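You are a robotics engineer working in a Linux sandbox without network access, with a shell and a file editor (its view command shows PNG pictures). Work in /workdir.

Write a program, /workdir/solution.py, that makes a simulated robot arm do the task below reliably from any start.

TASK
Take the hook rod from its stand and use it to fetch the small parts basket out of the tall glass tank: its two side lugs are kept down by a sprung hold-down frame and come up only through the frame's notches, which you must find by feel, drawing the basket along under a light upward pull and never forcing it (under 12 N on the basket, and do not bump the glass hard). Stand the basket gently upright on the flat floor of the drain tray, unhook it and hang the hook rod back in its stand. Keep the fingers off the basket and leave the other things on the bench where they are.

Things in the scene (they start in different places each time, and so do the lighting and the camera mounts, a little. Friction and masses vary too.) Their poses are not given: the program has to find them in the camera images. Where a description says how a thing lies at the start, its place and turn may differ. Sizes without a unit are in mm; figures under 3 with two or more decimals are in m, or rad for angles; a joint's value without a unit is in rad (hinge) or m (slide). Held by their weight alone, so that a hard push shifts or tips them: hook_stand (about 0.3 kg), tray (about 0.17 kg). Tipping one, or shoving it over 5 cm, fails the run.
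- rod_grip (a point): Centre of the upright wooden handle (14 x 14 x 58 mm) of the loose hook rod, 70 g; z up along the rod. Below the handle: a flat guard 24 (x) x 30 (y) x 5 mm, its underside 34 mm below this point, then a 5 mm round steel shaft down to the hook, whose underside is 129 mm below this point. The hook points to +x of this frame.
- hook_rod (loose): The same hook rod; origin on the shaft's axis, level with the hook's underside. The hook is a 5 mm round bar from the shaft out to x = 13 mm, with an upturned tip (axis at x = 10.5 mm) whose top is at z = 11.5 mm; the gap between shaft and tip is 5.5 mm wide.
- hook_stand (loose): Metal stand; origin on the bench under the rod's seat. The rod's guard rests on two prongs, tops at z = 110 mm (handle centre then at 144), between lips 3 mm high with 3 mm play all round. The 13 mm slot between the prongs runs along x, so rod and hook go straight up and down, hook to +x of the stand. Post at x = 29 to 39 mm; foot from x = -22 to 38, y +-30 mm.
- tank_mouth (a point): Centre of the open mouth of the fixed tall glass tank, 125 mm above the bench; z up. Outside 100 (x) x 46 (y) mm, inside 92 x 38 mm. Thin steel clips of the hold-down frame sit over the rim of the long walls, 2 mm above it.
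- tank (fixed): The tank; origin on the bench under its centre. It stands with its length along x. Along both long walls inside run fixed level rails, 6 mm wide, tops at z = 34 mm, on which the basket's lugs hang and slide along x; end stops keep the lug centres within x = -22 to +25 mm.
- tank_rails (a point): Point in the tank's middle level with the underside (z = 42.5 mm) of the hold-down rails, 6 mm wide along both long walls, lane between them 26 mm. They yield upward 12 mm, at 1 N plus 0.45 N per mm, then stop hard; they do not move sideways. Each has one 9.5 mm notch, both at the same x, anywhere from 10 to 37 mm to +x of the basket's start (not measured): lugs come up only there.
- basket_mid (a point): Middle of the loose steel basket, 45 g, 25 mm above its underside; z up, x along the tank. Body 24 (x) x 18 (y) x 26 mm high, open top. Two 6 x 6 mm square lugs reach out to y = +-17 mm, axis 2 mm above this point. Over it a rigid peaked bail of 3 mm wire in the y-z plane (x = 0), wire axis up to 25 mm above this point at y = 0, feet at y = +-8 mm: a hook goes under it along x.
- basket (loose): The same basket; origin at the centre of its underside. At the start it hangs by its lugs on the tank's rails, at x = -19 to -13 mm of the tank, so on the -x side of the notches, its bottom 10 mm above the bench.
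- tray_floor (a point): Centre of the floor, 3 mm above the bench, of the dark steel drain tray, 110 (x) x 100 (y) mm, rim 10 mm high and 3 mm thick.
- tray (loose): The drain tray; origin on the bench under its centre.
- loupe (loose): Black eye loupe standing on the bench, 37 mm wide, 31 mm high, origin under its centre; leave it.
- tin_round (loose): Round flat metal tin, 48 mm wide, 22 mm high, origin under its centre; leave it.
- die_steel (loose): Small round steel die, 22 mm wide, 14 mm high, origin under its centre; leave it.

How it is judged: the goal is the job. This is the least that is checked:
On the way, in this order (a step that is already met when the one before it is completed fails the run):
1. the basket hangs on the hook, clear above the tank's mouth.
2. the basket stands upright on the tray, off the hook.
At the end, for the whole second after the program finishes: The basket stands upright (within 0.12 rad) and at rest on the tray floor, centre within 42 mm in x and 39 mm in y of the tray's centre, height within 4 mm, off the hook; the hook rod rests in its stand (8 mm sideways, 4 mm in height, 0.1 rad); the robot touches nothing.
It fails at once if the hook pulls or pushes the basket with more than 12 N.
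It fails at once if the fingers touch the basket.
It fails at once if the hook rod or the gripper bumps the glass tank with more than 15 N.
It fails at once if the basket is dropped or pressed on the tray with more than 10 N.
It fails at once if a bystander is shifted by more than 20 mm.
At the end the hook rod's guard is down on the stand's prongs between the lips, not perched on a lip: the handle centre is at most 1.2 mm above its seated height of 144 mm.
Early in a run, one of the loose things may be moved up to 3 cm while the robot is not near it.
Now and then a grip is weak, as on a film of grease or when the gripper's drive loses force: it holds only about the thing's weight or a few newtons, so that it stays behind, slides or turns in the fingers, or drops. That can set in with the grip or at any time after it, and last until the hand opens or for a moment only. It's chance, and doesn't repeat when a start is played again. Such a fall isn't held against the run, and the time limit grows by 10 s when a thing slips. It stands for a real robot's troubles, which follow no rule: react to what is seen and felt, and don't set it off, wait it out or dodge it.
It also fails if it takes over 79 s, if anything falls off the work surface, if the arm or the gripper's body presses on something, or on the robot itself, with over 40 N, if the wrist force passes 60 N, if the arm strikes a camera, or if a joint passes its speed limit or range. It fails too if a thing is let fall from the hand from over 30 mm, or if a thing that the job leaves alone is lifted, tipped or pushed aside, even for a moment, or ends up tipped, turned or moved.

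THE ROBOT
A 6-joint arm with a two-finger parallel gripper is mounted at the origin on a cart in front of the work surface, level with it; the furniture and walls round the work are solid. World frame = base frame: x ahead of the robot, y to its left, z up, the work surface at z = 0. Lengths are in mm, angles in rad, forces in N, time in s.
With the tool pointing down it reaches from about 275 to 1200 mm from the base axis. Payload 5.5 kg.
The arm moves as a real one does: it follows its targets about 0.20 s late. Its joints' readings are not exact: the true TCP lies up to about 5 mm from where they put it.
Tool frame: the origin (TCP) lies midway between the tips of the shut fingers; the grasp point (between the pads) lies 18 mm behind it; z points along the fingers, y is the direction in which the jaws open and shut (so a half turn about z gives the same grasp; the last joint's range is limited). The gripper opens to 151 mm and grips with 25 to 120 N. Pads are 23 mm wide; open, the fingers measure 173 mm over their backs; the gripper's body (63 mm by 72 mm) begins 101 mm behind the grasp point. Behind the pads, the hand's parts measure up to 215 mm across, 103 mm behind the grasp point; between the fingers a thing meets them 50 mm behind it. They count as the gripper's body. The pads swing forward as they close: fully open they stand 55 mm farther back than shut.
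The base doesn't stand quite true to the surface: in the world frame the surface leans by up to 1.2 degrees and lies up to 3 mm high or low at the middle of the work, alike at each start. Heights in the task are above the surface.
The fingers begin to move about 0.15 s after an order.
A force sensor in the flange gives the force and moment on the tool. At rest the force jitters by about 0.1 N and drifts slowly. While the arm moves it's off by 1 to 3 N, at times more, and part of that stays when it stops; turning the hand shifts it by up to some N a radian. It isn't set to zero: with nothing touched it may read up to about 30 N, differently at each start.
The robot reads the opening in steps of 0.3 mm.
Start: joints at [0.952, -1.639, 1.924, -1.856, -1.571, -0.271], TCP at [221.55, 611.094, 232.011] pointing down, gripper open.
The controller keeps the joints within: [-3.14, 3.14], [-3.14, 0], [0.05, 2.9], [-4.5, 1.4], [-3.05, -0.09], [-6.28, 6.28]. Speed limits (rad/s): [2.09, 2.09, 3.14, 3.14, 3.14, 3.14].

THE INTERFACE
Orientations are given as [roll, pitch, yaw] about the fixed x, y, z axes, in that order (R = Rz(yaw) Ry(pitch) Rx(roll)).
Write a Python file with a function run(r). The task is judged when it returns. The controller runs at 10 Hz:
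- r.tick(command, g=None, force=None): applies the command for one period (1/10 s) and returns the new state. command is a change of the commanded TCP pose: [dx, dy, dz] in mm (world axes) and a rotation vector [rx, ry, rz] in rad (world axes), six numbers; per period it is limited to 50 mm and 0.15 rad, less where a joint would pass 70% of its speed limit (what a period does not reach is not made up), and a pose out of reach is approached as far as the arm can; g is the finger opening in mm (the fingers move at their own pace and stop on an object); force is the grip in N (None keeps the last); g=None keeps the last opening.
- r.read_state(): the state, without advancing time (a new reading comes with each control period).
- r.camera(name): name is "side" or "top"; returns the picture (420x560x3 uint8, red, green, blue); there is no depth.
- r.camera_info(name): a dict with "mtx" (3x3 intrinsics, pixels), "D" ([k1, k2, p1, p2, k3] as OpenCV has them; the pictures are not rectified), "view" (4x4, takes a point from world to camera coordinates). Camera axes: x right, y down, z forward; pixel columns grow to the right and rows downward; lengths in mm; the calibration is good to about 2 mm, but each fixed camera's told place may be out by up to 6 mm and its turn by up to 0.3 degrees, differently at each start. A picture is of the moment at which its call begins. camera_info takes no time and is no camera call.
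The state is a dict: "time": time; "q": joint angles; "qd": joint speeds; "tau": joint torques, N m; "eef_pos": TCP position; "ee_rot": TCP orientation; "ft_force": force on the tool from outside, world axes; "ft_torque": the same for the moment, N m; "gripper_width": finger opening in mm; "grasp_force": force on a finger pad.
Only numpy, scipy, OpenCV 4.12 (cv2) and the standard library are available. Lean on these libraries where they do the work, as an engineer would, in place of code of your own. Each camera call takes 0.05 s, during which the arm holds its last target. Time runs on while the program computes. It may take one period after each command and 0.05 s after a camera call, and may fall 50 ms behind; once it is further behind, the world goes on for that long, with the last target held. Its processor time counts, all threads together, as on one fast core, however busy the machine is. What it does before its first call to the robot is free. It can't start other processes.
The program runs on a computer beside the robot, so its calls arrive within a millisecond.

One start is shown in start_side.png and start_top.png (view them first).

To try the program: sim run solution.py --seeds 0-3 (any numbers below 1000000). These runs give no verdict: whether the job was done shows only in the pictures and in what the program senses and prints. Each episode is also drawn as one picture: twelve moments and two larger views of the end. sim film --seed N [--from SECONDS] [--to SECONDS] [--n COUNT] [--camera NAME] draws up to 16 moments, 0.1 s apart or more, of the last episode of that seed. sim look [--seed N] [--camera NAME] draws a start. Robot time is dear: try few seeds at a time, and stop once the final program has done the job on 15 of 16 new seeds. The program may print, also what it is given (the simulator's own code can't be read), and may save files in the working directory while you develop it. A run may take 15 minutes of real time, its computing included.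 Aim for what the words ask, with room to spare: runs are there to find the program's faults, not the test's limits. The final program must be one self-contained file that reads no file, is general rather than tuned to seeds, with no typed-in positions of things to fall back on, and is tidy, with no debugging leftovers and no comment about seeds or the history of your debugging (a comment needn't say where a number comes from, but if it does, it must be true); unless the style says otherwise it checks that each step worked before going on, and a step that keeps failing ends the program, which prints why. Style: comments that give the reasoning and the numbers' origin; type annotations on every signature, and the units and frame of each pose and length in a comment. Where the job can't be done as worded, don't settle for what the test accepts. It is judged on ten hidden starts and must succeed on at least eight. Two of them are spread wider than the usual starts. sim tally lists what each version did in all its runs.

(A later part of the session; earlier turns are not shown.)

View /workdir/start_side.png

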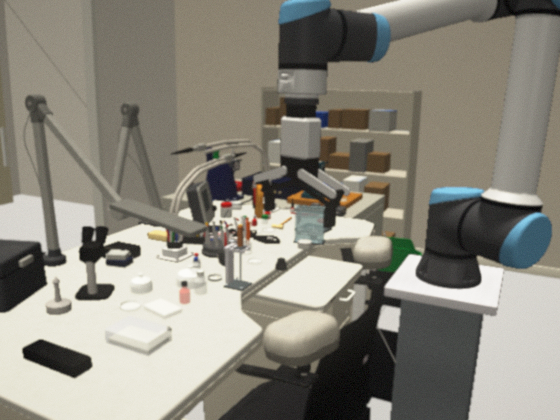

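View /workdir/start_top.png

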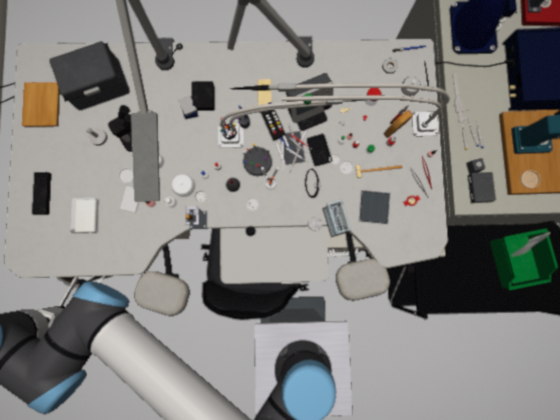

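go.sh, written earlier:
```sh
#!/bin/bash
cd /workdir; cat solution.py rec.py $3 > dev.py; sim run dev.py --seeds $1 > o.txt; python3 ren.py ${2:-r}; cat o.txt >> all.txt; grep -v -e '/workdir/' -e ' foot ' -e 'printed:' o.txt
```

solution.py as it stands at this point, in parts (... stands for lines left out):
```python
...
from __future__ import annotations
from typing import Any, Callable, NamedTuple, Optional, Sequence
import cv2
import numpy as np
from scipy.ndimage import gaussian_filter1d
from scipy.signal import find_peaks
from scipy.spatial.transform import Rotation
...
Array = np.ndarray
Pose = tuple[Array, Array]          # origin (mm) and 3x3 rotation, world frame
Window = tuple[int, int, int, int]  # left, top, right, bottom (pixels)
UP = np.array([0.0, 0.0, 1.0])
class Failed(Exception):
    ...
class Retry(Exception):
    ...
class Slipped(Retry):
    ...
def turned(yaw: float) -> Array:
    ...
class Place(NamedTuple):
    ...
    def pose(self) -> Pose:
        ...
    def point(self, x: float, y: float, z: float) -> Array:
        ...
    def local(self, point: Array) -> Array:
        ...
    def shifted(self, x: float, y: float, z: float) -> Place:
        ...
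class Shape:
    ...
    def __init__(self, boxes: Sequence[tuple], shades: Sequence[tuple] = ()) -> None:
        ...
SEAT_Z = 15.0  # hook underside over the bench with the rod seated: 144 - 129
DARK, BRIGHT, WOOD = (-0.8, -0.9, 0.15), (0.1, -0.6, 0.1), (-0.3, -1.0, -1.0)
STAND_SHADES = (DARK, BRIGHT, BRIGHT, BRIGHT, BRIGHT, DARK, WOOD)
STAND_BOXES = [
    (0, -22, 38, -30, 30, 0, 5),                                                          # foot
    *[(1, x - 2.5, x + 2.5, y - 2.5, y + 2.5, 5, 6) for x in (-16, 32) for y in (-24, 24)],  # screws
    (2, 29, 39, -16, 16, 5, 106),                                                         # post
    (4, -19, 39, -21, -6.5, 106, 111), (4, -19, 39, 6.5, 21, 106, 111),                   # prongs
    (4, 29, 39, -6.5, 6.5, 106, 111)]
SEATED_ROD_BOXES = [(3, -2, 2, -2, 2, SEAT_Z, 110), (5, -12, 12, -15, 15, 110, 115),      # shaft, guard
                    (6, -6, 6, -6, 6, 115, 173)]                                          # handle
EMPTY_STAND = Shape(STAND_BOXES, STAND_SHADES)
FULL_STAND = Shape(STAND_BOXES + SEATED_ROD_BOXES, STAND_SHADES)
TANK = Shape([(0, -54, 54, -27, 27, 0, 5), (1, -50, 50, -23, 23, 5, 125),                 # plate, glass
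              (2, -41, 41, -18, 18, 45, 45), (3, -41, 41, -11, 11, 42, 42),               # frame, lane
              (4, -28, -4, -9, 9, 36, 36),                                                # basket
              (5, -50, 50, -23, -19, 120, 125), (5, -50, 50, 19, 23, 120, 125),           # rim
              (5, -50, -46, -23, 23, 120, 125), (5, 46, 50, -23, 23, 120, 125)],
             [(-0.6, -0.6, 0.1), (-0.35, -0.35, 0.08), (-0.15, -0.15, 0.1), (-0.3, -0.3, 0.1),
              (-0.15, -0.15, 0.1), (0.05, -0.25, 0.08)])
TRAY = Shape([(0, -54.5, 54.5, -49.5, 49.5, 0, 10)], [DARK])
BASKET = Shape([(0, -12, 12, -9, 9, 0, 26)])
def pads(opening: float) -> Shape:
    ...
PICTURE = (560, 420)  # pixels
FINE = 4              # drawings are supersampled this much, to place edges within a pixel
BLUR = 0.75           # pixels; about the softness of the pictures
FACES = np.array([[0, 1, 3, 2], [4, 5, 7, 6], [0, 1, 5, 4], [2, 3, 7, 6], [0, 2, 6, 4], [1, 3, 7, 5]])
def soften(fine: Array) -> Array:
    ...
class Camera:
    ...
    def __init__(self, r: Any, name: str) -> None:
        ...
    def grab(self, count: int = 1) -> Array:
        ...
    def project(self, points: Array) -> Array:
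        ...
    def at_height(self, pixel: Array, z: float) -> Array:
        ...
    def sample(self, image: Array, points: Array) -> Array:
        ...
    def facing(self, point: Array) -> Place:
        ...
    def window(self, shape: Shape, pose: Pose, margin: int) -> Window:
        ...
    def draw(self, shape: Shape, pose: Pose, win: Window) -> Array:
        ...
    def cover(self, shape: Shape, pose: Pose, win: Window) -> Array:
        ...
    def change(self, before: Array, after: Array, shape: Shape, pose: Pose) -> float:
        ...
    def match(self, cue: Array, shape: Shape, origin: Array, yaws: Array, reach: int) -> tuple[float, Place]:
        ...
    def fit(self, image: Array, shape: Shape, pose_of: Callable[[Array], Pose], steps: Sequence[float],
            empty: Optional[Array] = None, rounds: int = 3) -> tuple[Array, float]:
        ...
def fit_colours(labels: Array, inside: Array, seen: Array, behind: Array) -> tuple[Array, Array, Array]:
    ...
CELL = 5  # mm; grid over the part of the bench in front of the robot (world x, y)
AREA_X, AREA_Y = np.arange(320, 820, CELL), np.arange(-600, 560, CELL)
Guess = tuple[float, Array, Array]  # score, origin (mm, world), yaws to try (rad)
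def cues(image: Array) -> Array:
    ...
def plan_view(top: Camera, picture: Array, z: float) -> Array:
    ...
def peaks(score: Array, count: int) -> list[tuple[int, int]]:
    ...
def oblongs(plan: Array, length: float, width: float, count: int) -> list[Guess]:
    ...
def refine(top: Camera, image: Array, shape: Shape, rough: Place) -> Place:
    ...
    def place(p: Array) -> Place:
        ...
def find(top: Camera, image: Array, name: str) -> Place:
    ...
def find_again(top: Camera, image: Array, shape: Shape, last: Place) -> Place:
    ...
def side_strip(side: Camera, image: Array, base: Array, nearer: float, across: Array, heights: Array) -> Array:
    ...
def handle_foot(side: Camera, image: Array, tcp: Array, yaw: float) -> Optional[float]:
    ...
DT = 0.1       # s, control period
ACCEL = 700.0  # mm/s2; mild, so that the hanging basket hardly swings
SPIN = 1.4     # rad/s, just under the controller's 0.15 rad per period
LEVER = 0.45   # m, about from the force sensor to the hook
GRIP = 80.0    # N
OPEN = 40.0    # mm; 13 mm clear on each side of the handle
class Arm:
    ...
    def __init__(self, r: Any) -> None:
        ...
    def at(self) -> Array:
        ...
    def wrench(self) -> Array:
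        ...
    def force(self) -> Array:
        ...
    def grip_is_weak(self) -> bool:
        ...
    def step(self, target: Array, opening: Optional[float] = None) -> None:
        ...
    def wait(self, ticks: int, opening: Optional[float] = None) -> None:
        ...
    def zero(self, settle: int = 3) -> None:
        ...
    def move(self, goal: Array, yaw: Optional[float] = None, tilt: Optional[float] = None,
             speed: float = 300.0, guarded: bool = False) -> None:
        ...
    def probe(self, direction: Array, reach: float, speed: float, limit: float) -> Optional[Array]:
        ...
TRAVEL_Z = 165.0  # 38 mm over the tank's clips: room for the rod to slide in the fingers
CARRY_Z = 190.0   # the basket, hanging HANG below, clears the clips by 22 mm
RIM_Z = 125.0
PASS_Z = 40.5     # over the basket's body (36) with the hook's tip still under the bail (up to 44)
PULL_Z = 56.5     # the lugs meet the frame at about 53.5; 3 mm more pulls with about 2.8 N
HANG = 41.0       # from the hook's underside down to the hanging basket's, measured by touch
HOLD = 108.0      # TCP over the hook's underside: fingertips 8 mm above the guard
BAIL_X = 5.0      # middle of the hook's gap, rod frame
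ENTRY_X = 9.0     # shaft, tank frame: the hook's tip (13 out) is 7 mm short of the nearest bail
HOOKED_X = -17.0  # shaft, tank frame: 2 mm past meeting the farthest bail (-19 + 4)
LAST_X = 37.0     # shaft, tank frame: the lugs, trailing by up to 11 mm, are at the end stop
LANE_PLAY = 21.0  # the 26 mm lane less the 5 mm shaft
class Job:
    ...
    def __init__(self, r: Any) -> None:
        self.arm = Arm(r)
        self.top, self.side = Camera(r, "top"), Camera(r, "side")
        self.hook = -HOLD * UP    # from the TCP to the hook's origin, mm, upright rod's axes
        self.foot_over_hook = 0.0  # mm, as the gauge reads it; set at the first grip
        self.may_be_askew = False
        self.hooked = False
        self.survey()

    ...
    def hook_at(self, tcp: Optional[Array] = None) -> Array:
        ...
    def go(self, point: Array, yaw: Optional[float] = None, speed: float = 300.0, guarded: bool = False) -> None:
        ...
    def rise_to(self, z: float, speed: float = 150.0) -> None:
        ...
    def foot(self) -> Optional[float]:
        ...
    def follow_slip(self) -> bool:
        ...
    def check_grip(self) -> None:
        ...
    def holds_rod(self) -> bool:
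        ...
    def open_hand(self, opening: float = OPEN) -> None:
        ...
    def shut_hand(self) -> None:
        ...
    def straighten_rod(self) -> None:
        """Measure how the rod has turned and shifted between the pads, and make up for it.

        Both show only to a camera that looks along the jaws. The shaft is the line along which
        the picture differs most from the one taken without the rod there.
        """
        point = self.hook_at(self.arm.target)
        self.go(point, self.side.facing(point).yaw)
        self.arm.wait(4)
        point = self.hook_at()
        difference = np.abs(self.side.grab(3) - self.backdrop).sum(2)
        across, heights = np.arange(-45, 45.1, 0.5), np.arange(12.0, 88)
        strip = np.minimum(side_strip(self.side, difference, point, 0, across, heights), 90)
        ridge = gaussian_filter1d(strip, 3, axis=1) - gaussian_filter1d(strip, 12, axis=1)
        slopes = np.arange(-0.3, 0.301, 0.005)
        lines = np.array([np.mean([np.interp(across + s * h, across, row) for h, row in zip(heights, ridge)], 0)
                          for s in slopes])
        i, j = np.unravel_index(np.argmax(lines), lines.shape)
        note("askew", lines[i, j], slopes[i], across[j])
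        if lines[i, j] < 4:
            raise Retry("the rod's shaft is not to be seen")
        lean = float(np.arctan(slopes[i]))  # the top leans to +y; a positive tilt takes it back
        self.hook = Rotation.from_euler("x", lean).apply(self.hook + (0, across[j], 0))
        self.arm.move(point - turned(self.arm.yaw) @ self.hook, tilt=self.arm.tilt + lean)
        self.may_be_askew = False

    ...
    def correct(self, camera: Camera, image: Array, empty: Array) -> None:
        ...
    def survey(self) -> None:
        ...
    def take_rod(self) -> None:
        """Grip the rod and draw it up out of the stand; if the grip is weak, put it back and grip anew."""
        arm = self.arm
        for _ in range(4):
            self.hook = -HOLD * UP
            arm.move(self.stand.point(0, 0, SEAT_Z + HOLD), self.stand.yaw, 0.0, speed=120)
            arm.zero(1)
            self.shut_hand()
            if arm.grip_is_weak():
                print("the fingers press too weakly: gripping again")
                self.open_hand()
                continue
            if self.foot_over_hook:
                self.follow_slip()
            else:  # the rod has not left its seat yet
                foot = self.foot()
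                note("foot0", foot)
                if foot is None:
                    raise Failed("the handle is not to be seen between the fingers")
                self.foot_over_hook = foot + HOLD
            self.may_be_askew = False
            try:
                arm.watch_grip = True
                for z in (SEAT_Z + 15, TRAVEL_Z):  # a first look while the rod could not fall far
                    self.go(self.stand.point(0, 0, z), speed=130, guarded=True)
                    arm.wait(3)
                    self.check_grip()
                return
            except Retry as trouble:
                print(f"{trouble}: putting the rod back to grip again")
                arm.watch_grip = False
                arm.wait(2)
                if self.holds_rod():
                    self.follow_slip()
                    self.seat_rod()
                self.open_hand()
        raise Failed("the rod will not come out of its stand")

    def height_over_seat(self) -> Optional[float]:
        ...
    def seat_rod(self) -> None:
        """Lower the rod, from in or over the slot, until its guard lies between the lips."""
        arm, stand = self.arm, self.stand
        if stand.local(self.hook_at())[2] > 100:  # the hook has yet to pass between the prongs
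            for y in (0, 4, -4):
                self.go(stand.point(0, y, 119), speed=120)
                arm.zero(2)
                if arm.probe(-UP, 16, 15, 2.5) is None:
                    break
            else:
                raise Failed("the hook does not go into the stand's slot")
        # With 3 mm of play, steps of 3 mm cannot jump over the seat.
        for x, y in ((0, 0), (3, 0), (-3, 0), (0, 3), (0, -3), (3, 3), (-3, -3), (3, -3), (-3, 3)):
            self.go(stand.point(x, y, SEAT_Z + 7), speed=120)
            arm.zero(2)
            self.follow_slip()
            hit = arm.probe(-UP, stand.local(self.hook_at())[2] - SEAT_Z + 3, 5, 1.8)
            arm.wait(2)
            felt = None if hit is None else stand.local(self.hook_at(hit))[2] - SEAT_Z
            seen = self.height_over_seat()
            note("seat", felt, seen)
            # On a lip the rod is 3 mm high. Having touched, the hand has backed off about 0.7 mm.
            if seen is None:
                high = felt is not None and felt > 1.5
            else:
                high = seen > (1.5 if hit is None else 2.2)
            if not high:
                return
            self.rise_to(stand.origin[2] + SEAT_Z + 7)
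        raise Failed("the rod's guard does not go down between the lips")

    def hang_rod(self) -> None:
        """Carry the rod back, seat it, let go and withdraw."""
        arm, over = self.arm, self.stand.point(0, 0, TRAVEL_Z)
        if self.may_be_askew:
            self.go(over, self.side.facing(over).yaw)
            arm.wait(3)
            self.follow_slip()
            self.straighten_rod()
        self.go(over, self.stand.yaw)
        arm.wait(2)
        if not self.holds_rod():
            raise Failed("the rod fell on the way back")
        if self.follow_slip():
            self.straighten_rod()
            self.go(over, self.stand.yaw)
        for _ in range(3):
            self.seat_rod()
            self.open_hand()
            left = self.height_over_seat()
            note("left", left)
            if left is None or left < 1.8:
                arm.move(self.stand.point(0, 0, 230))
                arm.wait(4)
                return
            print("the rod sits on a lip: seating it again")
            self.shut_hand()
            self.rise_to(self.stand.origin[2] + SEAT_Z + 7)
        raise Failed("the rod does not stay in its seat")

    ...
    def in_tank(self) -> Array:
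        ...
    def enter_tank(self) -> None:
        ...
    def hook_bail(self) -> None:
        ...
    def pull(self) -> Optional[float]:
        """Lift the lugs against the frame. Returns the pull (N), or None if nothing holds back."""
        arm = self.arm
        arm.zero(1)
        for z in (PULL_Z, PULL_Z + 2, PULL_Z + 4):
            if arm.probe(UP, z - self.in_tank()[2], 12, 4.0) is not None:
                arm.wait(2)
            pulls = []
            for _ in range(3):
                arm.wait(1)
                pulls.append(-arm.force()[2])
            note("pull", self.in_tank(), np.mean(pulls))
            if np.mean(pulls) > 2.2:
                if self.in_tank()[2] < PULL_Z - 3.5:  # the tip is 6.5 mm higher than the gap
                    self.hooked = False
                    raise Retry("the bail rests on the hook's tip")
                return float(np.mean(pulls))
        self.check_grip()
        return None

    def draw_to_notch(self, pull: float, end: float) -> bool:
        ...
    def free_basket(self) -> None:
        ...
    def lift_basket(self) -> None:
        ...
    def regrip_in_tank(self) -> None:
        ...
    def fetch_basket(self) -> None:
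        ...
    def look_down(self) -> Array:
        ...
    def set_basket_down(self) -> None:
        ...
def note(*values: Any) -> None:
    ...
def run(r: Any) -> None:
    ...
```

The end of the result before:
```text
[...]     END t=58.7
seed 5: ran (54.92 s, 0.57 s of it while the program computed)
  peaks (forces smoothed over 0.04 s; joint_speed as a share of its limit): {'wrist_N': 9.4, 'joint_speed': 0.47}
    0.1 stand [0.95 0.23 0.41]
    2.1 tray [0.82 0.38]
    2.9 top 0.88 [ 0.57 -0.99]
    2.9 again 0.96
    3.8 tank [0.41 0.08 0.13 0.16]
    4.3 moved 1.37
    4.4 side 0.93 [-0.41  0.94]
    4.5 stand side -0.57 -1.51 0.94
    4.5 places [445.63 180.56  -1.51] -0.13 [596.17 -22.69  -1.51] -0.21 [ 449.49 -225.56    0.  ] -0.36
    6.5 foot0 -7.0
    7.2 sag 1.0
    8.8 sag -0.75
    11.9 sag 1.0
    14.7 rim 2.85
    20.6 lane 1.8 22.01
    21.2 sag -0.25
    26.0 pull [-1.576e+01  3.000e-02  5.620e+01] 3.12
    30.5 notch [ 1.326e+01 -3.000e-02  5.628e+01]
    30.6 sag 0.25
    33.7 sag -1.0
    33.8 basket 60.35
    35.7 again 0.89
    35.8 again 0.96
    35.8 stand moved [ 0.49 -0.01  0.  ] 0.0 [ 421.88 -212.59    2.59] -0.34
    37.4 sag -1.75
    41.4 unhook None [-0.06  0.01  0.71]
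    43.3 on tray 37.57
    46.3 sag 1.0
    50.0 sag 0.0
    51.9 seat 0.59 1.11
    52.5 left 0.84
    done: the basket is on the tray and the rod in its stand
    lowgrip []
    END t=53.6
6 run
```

```bash
cd /workdir; python3 plot.py d/r003.pkl 12 53; grep drawn o.txt; python3 - <<'E'
import pickle,numpy as np
from scipy.ndimage import median_filter
for sd in range(6):
    L=pickle.load(open(f'/workdir/d/r00{sd}.pkl','rb'))['log'];F=np.array([s['ft_force'][2] for s in L]);t=np.array([s['time'] for s in L])
    D=F-median_filter(F,31);k=[i for i in range(1,len(D)-1) if D[i]>3 and D[i]>=D[i-1] and D[i]>=D[i+1]];print(sd,[(round(float(t[i]),1),round(float(D[i]),1)) for i in k])
E
```

View /workdir/d/p.png

```text
seed 0 drawn, picture: /workdir/pics/film_38_0.png
seed 1 drawn, picture: /workdir/pics/film_38_1.png
seed 2 drawn, picture: /workdir/pics/film_38_2.png
seed 3 drawn, picture: /workdir/pics/film_38_3.png
seed 4 drawn, picture: /workdir/pics/film_38_4.png
seed 5 drawn, picture: /workdir/pics/film_38_5.png
0 [(6.0, 6.3), (6.3, 6.7), (14.8, 5.0), (52.8, 7.8), (54.2, 6.6), (54.4, 6.6), (56.5, 8.6)]
1 [(5.8, 5.8), (6.1, 6.1), (14.4, 4.5), (50.6, 7.7)]
2 [(6.1, 6.8), (6.3, 7.0), (14.5, 4.2), (51.4, 7.7), (52.9, 6.2), (55.1, 9.0)]
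3 [(5.9, 6.9), (6.1, 7.2), (14.4, 3.8), (51.0, 8.2)]
4 [(6.1, 6.2), (14.2, 4.8), (49.6, 7.5), (50.9, 6.1), (51.1, 6.1), (53.3, 8.4), (54.7, 6.5), (54.9, 6.5), (56.7, 8.8)]
5 [(6.2, 6.8), (6.4, 7.6), (14.7, 3.4), (51.6, 8.2)]
```

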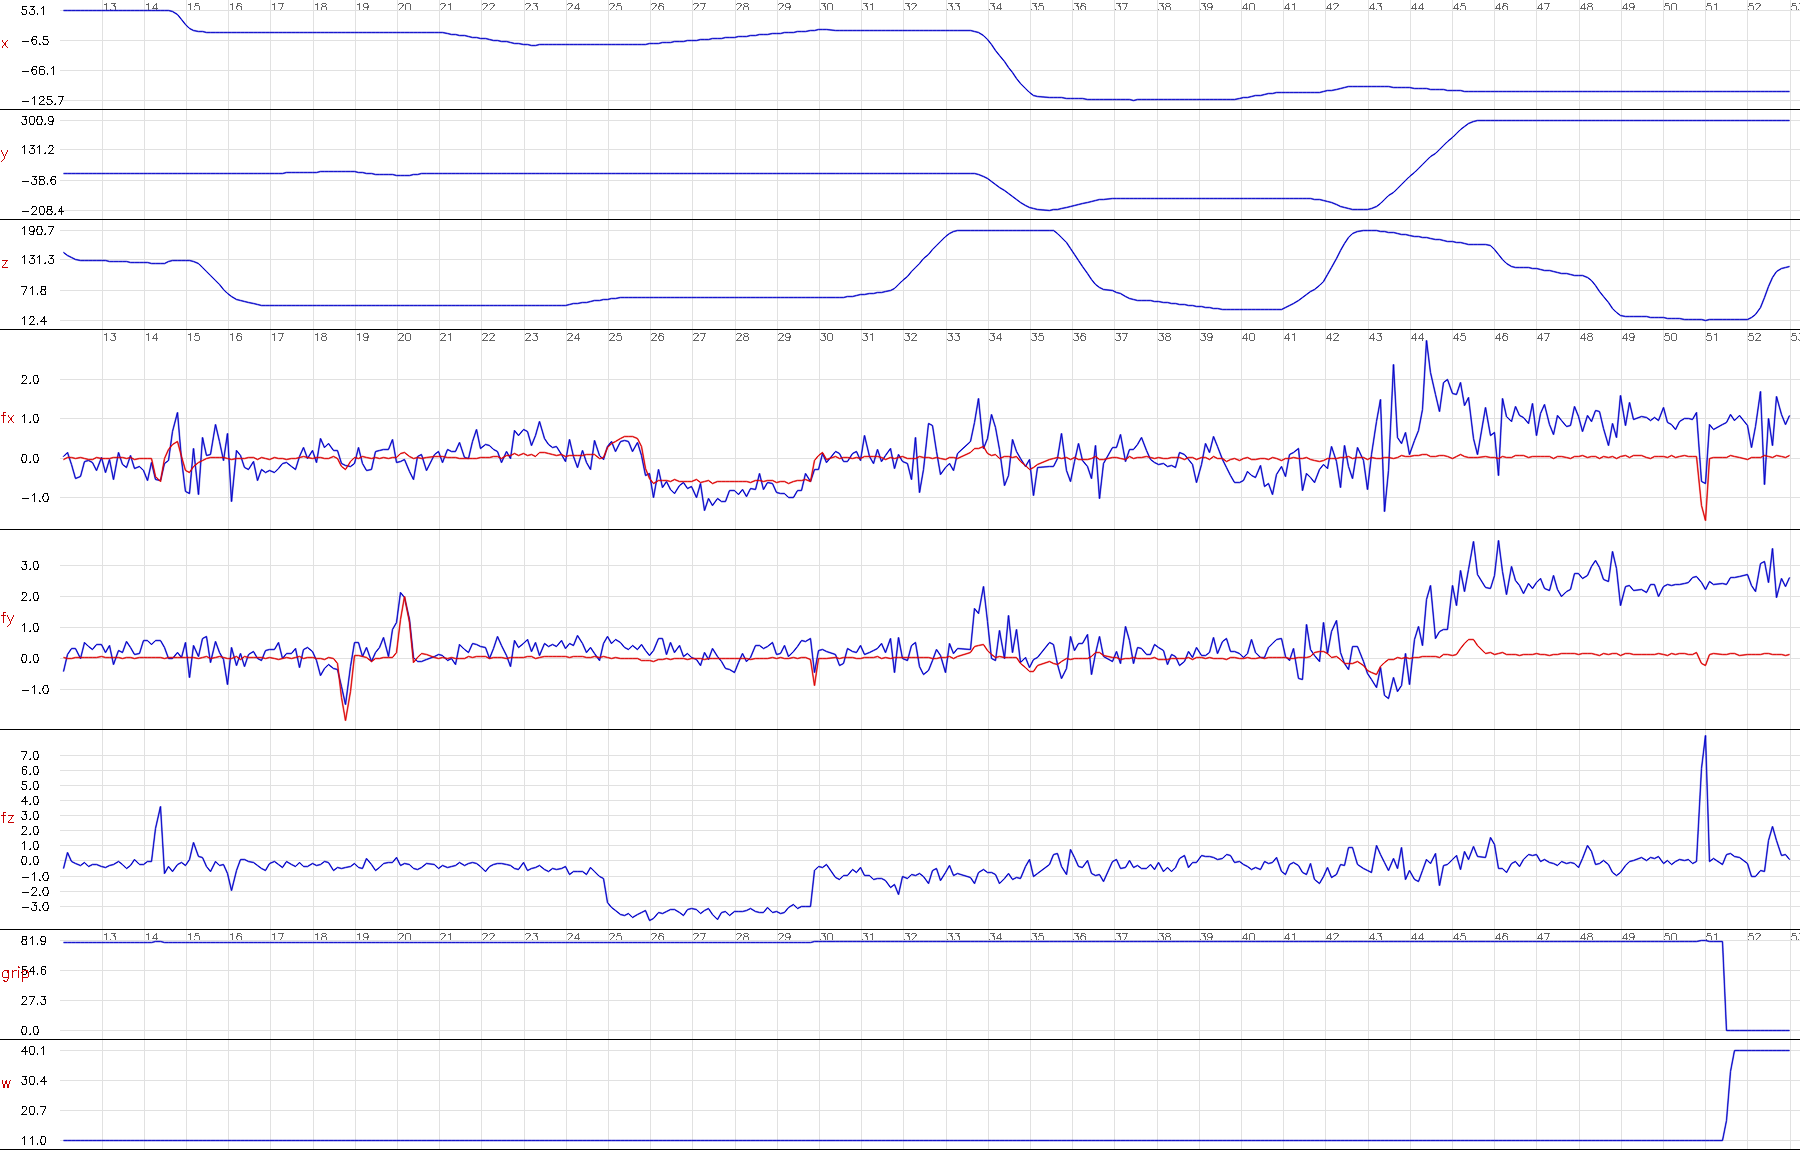

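View /workdir/pics/film_38_3.png

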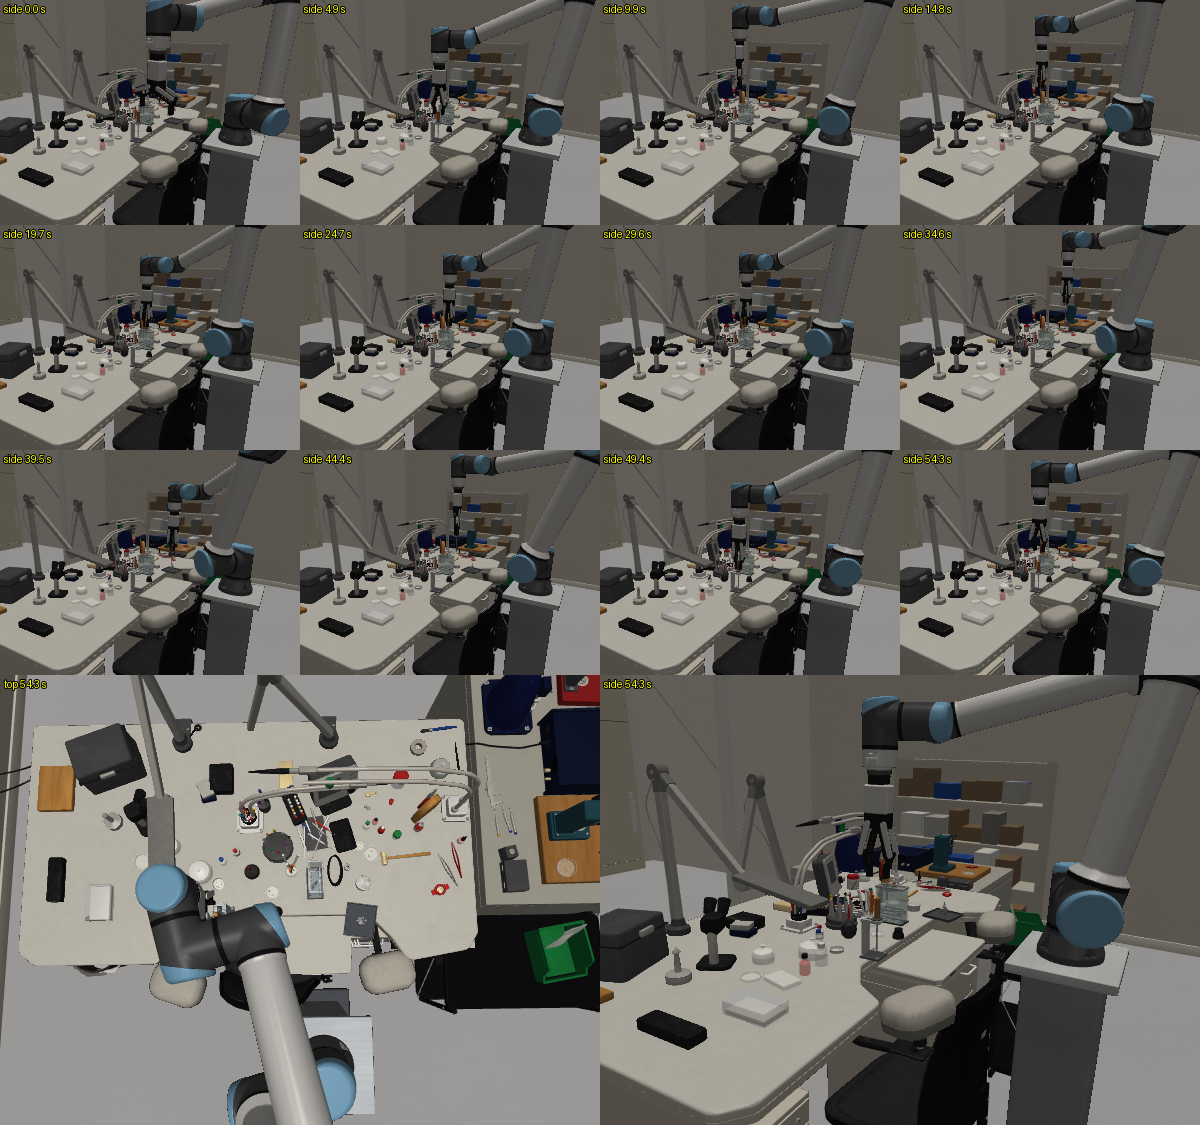

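```bash
cd /workdir; cat > ed.py <<'E'
class Ed:
    def __init__(s,f='/workdir/solution.py'): s.f=f;s.s=open(f).read()
    def rep(s,a,b):
        assert s.s.count(a)==1,(s.s.count(a),a);s.s=s.s.replace(a,b)
    def between(s,a,b,new):
        i=s.s.index(a);j=s.s.index(b,i);s.s=s.s[:i]+new+s.s[j:]
    def save(s): open(s.f,'w').write(s.s)
E
python3 - <<'E'
from ed import Ed
e=Ed()
e.rep('''            arm.zero(1)
            self.shut_hand()
''','''            arm.zero(1)
            if self.seated_foot is None:
                self.seated_foot = self.foot()
            self.shut_hand()
''')
e.rep('''        self.may_be_askew = False
        self.hooked''','''        self.seated_foot: Optional[float] = None  # mm over the TCP, before that grip, fingers open
        self.may_be_askew = False
        self.hooked''')
e.rep('''            left = self.height_over_seat()
            note("left", left)
            if left is None or left < 1.8:
''','''            foot, rise = self.foot(), self.stand.local(arm.at())[2] - SEAT_Z - HOLD
            note("left", None if foot is None else foot + rise - self.seated_foot)
            if foot is None or self.seated_foot is None or foot + rise - self.seated_foot < 1.5:
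''')
e.rep('seen > (1.5 if hit is None else 2.2)','seen > (1.9 if hit is None else 2.6)')
e.rep('SEAT_Z + 3, 5, 1.8)','SEAT_Z + 3, 4, 1.6)')
e.save()
E
./go.sh 6-17 > /dev/null; cat > sm.sh <<'E'
grep -v -e '/workdir/' -e 'printed:' -e ' again 0' -e ' places ' -e ' moved ' -e ' top 0' -e ' side ' -e ' tray \[' -e ' stand \[' o.txt | awk '/^seed/{printf "\n%s\n",$0;next}/peaks/{sub(/.*limit\): /,"");print;next}{gsub(/^ +/,"");printf "%s | ",$0}'
E
bash sm.sh
```

```text

seed 6: ran (52.43 s, 0.68 s of it while the program computed)
{'wrist_N': 7.33, 'joint_speed': 0.39}
3.9 tank [0.76 0.09 0.2  0.14] | 6.6 foot0 -9.25 | 7.3 sag -0.25 | 8.9 sag -1.75 | 11.6 sag -0.25 | 14.6 rim 2.21 | 20.2 lane -0.46 21.9 | 20.8 sag 0.0 | 25.6 pull [-15.68   0.2   56.26] 2.96 | 28.4 notch [ 1.18  0.14 56.34] | 28.5 sag -2.0 | 31.6 sag -1.25 | 31.7 basket 26.09 | 34.9 sag -1.25 | 38.9 unhook None [0.02 0.01 0.59] | 40.8 on tray 33.33 | 43.5 sag -1.0 | 47.2 sag -0.25 | 49.4 seat 0.53 1.34 | 50.0 left 0.77 | done: the basket is on the tray and the rod in its stand | lowgrip [] | END t=51.1 | 
seed 7: ran (53.92 s, 0.77 s of it while the program computed)
{'wrist_N': 8.14, 'joint_speed': 0.43}
4.0 tank [0.6  0.16 0.06 0.14] | 6.7 foot0 -8.0 | 7.4 sag -0.25 | 9.0 sag -0.75 | 12.0 sag -1.5 | 14.7 rim 3.26 | 20.3 lane -0.59 22.0 | 20.9 sag -1.0 | 25.7 pull [-15.76   0.07  56.23] 2.09 | 26.4 pull [-15.83   0.11  58.4 ] 3.6 | 30.0 notch [ 6.670e+00 -2.000e-02  5.859e+01] | 30.1 sag -0.75 | 33.2 sag -0.75 | 33.3 basket 41.34 | 36.4 sag -0.75 | 40.3 unhook None [0.01 0.02 0.28] | 42.1 on tray 34.56 | 45.0 sag -0.25 | 48.7 sag 0.75 | 50.9 seat 0.6 0.68 | 51.5 left 0.11 | done: the basket is on the tray and the rod in its stand | lowgrip [] | END t=52.6 | 
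seed 8: ran (54.88 s, 0.82 s of it while the program computed)
{'wrist_N': 9.7, 'joint_speed': 0.4}
3.9 tank [0.45 0.08 0.12 0.01] | 6.6 foot0 -8.5 | 7.3 sag -0.25 | 8.9 sag 0.0 | 12.2 sag 0.75 | 15.1 rim 2.43 | 20.6 lane -1.37 21.99 | 21.2 sag 0.75 | 26.0 pull [-1.571e+01  2.000e-02  5.626e+01] 3.45 | 30.0 notch [ 9.460e+00 -2.000e-02  5.633e+01] | 30.1 sag 1.5 | 33.2 sag 0.5 | 33.3 basket 44.54 | 36.9 sag -0.25 | 40.8 unhook None [ 0.02 -0.    0.06] | 42.8 on tray 48.65 | 46.0 sag 0.0 | 49.7 sag 0.25 | 51.9 seat 0.61 0.9 | 52.5 left 0.34 | done: the basket is on the tray and the rod in its stand | lowgrip [] | END t=53.6 | 
seed 9: ran (54.2 s, 0.75 s of it while the program computed)
{'wrist_N': 9.46, 'joint_speed': 0.41}
4.0 tank [0.54 0.07 0.2  0.11] | 6.7 foot0 -7.0 | 7.4 sag -0.5 | 9.0 sag -0.5 | 12.4 sag 0.75 | 15.1 rim 3.38 | 21.1 lane 1.49 22.7 | 21.7 sag 1.25 | 26.5 pull [-15.72   0.06  56.26] 3.1 | 29.9 notch [5.610e+00 4.000e-02 5.635e+01] | 30.0 sag -0.75 | 33.1 sag -0.5 | 33.2 basket 39.23 | 36.1 sag 1.0 | 40.1 unhook None [0.   0.01 0.56] | 42.0 on tray 44.74 | 45.3 sag -0.75 | 49.0 sag 0.25 | 51.2 seat 0.63 0.95 | 51.8 left -0.11 | done: the basket is on the tray and the rod in its stand | lowgrip [] | END t=52.9 | 
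seed 10: ran (54.01 s, 0.56 s of it while the program computed)
{'wrist_N': 9.14, 'joint_speed': 0.41}
3.7 tank [0.58 0.1  0.12 0.16] | 6.5 foot0 -11.0 | 7.2 sag -0.75 | 8.8 sag -1.5 | 11.7 sag -1.25 | 14.6 rim 2.53 | 20.2 lane -1.79 22.74 | 20.8 sag 0.0 | 25.6 pull [-15.7    0.07  56.28] 3.53 | 30.3 notch [1.467e+01 1.000e-02 5.632e+01] | 30.4 sag -1.75 | 33.5 sag -1.25 | 33.6 basket 28.72 | 36.6 sag -1.0 | 40.5 unhook None [ 0.1  -0.03  0.01] | 42.3 on tray 32.55 | 45.1 sag -0.75 | 48.8 sag -0.75 | 51.0 seat 0.64 1.72 | 51.6 left -0.33 | done: the basket is on the tray and the rod in its stand | lowgrip [] | END t=52.7 | 
seed 11: ran (55.36 s, 0.61 s of it while the program computed)
{'wrist_N': 8.9, 'joint_speed': 0.43}
4.0 tank [0.79 0.01 0.19 0.12] | 6.7 foot0 -10.75 | 7.4 sag 0.0 | 9.0 sag -0.5 | 11.8 sag -0.75 | 14.8 rim 2.06 | 20.6 lane 0.99 22.01 | 21.2 sag -0.75 | 26.0 pull [-15.73   0.06  56.27] 2.57 | 31.1 notch [ 1.750e+01 -4.000e-02  5.635e+01] | 31.2 sag -1.25 | 34.3 sag -1.5 | 34.4 basket 18.4 | 37.9 sag -2.0 | 41.8 unhook None [0.02 0.   0.23] | 43.8 on tray 49.03 | 46.5 sag -0.5 | 50.2 sag 0.0 | 52.4 seat 0.59 1.41 | 53.0 left 0.1 | done: the basket is on the tray and the rod in its stand | lowgrip [] | END t=54.1 | 
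seed 12: ran (57.56 s, 0.61 s of it while the program computed)
{'wrist_N': 8.74, 'joint_speed': 0.38}
3.6 tank [0.73 0.08 0.19 0.13] | 6.4 foot0 -8.0 | 7.1 sag -1.0 | 8.7 sag -1.5 | 11.5 sag -2.5 | 14.7 rim 1.39 | 20.3 lane -0.6 22.0 | 20.9 sag -1.5 | 25.7 pull [-1.573e+01  5.000e-02  5.624e+01] 3.2 | 29.2 notch [ 6.290e+00 -4.000e-02  5.632e+01] | 29.3 sag -1.75 | 32.4 sag -1.75 | 32.5 basket 108.21 | 36.0 sag -3.0 | the rod slid -3 mm in the fingers | 40.0 unhook None [0.08 0.01 0.24] | 42.0 on tray 54.02 | 44.5 sag 4.5 | the rod slid 4 mm in the fingers | 45.1 askew 31.51 -0.04 2.0 | 46.6 sag -4.48 | the rod slid -4 mm in the fingers | 48.2 askew 32.82 0.08 -5.0 | 53.1 sag 3.7 | the rod slid 4 mm in the fingers | 54.6 seat -0.17 0.38 | 55.2 left -2.17 | done: the basket is on the tray and the rod in its stand | lowgrip [] | END t=56.3 | 
seed 13: ran (54.04 s, 0.69 s of it while the program computed)
{'wrist_N': 9.56, 'joint_speed': 0.45}
3.9 tank [0.8  0.17 0.03 0.21] | 6.7 foot0 -8.0 | 7.4 sag -0.25 | 9.0 sag -0.25 | 11.7 sag -1.0 | 14.9 rim 1.32 | 20.6 lane 0.25 21.96 | 21.2 sag -1.0 | 26.0 pull [-15.69   0.12  56.27] 3.02 | 29.6 notch [7.05e+00 5.00e-02 5.64e+01] | 29.7 sag -1.25 | 32.8 sag -1.25 | 32.9 basket 45.45 | 36.7 sag -2.5 | 40.6 unhook None [ 0.03 -0.05  0.47] | 42.5 on tray 39.99 | 45.1 sag -0.5 | 48.8 sag 0.5 | 51.0 seat 0.64 1.45 | 51.6 left -0.11 | done: the basket is on the tray and the rod in its stand | lowgrip [] | END t=52.7 | 
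seed 14: stopped at 40.40 s: the force at the wrist passed 60 N (40.4 s, 0.61 s of it while the program computed)
{'wrist_N': 63.71, 'joint_speed': 0.52}
4.0 tank [0.61 0.2  0.13 0.08] | 6.8 foot0 -8.25 | 7.5 sag -0.5 | 9.1 sag -1.25 | 12.5 sag 4.75 | the rod slid 5 mm in the fingers | the rod slides in the fingers: trying again | 12.9 sag 1.0 | 18.0 regrip [20.43 -0.08 28.29] | 20.5 sag 1.25 | 24.1 askew 32.76 -0.2 13.0 | 26.9 sag -0.66 | 30.2 rim 0.83 | 36.3 lane 3.4 22.0 | 36.9 sag 4.09 | the rod slid 4 mm in the fingers | the rod slides in the fingers: trying again | 37.3 sag 0.5 | 40.1 regrip [20.32 -0.1  18.24] | lowgrip [] | END t=40.3 | 
seed 15: ran (54.63 s, 0.47 s of it while the program computed)
{'wrist_N': 9.17, 'joint_speed': 0.39}
3.9 tank [0.62 0.08 0.21 0.24] | 6.6 foot0 -8.75 | 7.3 sag -0.25 | 8.9 sag -1.25 | 11.5 sag -2.0 | 14.5 rim 2.15 | 20.1 lane -0.55 21.99 | 20.7 sag -2.25 | 25.5 pull [-15.7    0.13  56.26] 3.06 | 30.4 notch [1.569e+01 4.000e-02 5.638e+01] | 30.5 sag -2.5 | 33.6 sag -2.0 | 33.7 basket 72.53 | 37.4 sag -2.75 | 41.3 unhook None [ 0.02  0.04 -0.15] | 43.2 on tray 46.48 | 45.7 sag -0.75 | 49.4 sag 0.0 | 51.6 seat 0.62 0.91 | 52.2 left 0.1 | done: the basket is on the tray and the rod in its stand | lowgrip [] | END t=53.3 | 
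seed 16: ran (53.18 s, 0.53 s of it while the program computed)
{'wrist_N': 9.46, 'joint_speed': 0.49}
3.8 tank [0.65 0.05 0.11 0.13] | 6.4 foot0 -9.25 | 7.1 sag -0.25 | 8.7 sag -0.75 | 11.5 sag -0.75 | 14.3 rim 2.92 | 20.2 lane 1.86 21.96 | 20.8 sag -1.0 | 25.6 pull [-15.72   0.16  56.2 ] 3.32 | 29.3 notch [ 7.7   0.06 56.33] | 29.4 sag -1.0 | 32.5 sag -1.5 | 32.6 basket 40.33 | 35.7 sag -0.75 | 39.6 unhook None [-0.04 -0.02  0.42] | 41.6 on tray 45.52 | 44.3 sag -1.0 | 48.0 sag -0.25 | 50.2 seat 0.62 0.72 | 50.8 left 0.65 | done: the basket is on the tray and the rod in its stand | lowgrip [] | END t=51.9 | 
seed 17: ran (52.73 s, 0.47 s of it while the program computed)
{'wrist_N': 8.42, 'joint_speed': 0.4}
3.7 tank [0.48 0.02 0.1  0.08] | 6.4 foot0 -9.25 | 7.1 sag -0.25 | 8.7 sag -1.25 | 11.6 sag 0.25 | 14.6 rim 2.21 | 20.2 lane -0.51 21.95 | 20.8 sag -0.25 | 25.6 pull [-15.68   0.17  56.25] 3.18 | 28.8 notch [4.270e+00 5.000e-02 5.643e+01] | 28.9 sag -0.75 | 32.0 sag -1.0 | 32.1 basket 29.77 | 35.1 sag -1.75 | 39.1 unhook None [0.08 0.03 0.53] | 41.0 on tray 31.41 | 43.8 sag -0.75 | 47.5 sag 0.25 | 49.7 seat 0.56 0.38 | 50.3 left 0.06 | done: the basket is on the tray and the rod in its stand | lowgrip [] | END t=51.4 | 12 run |
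```

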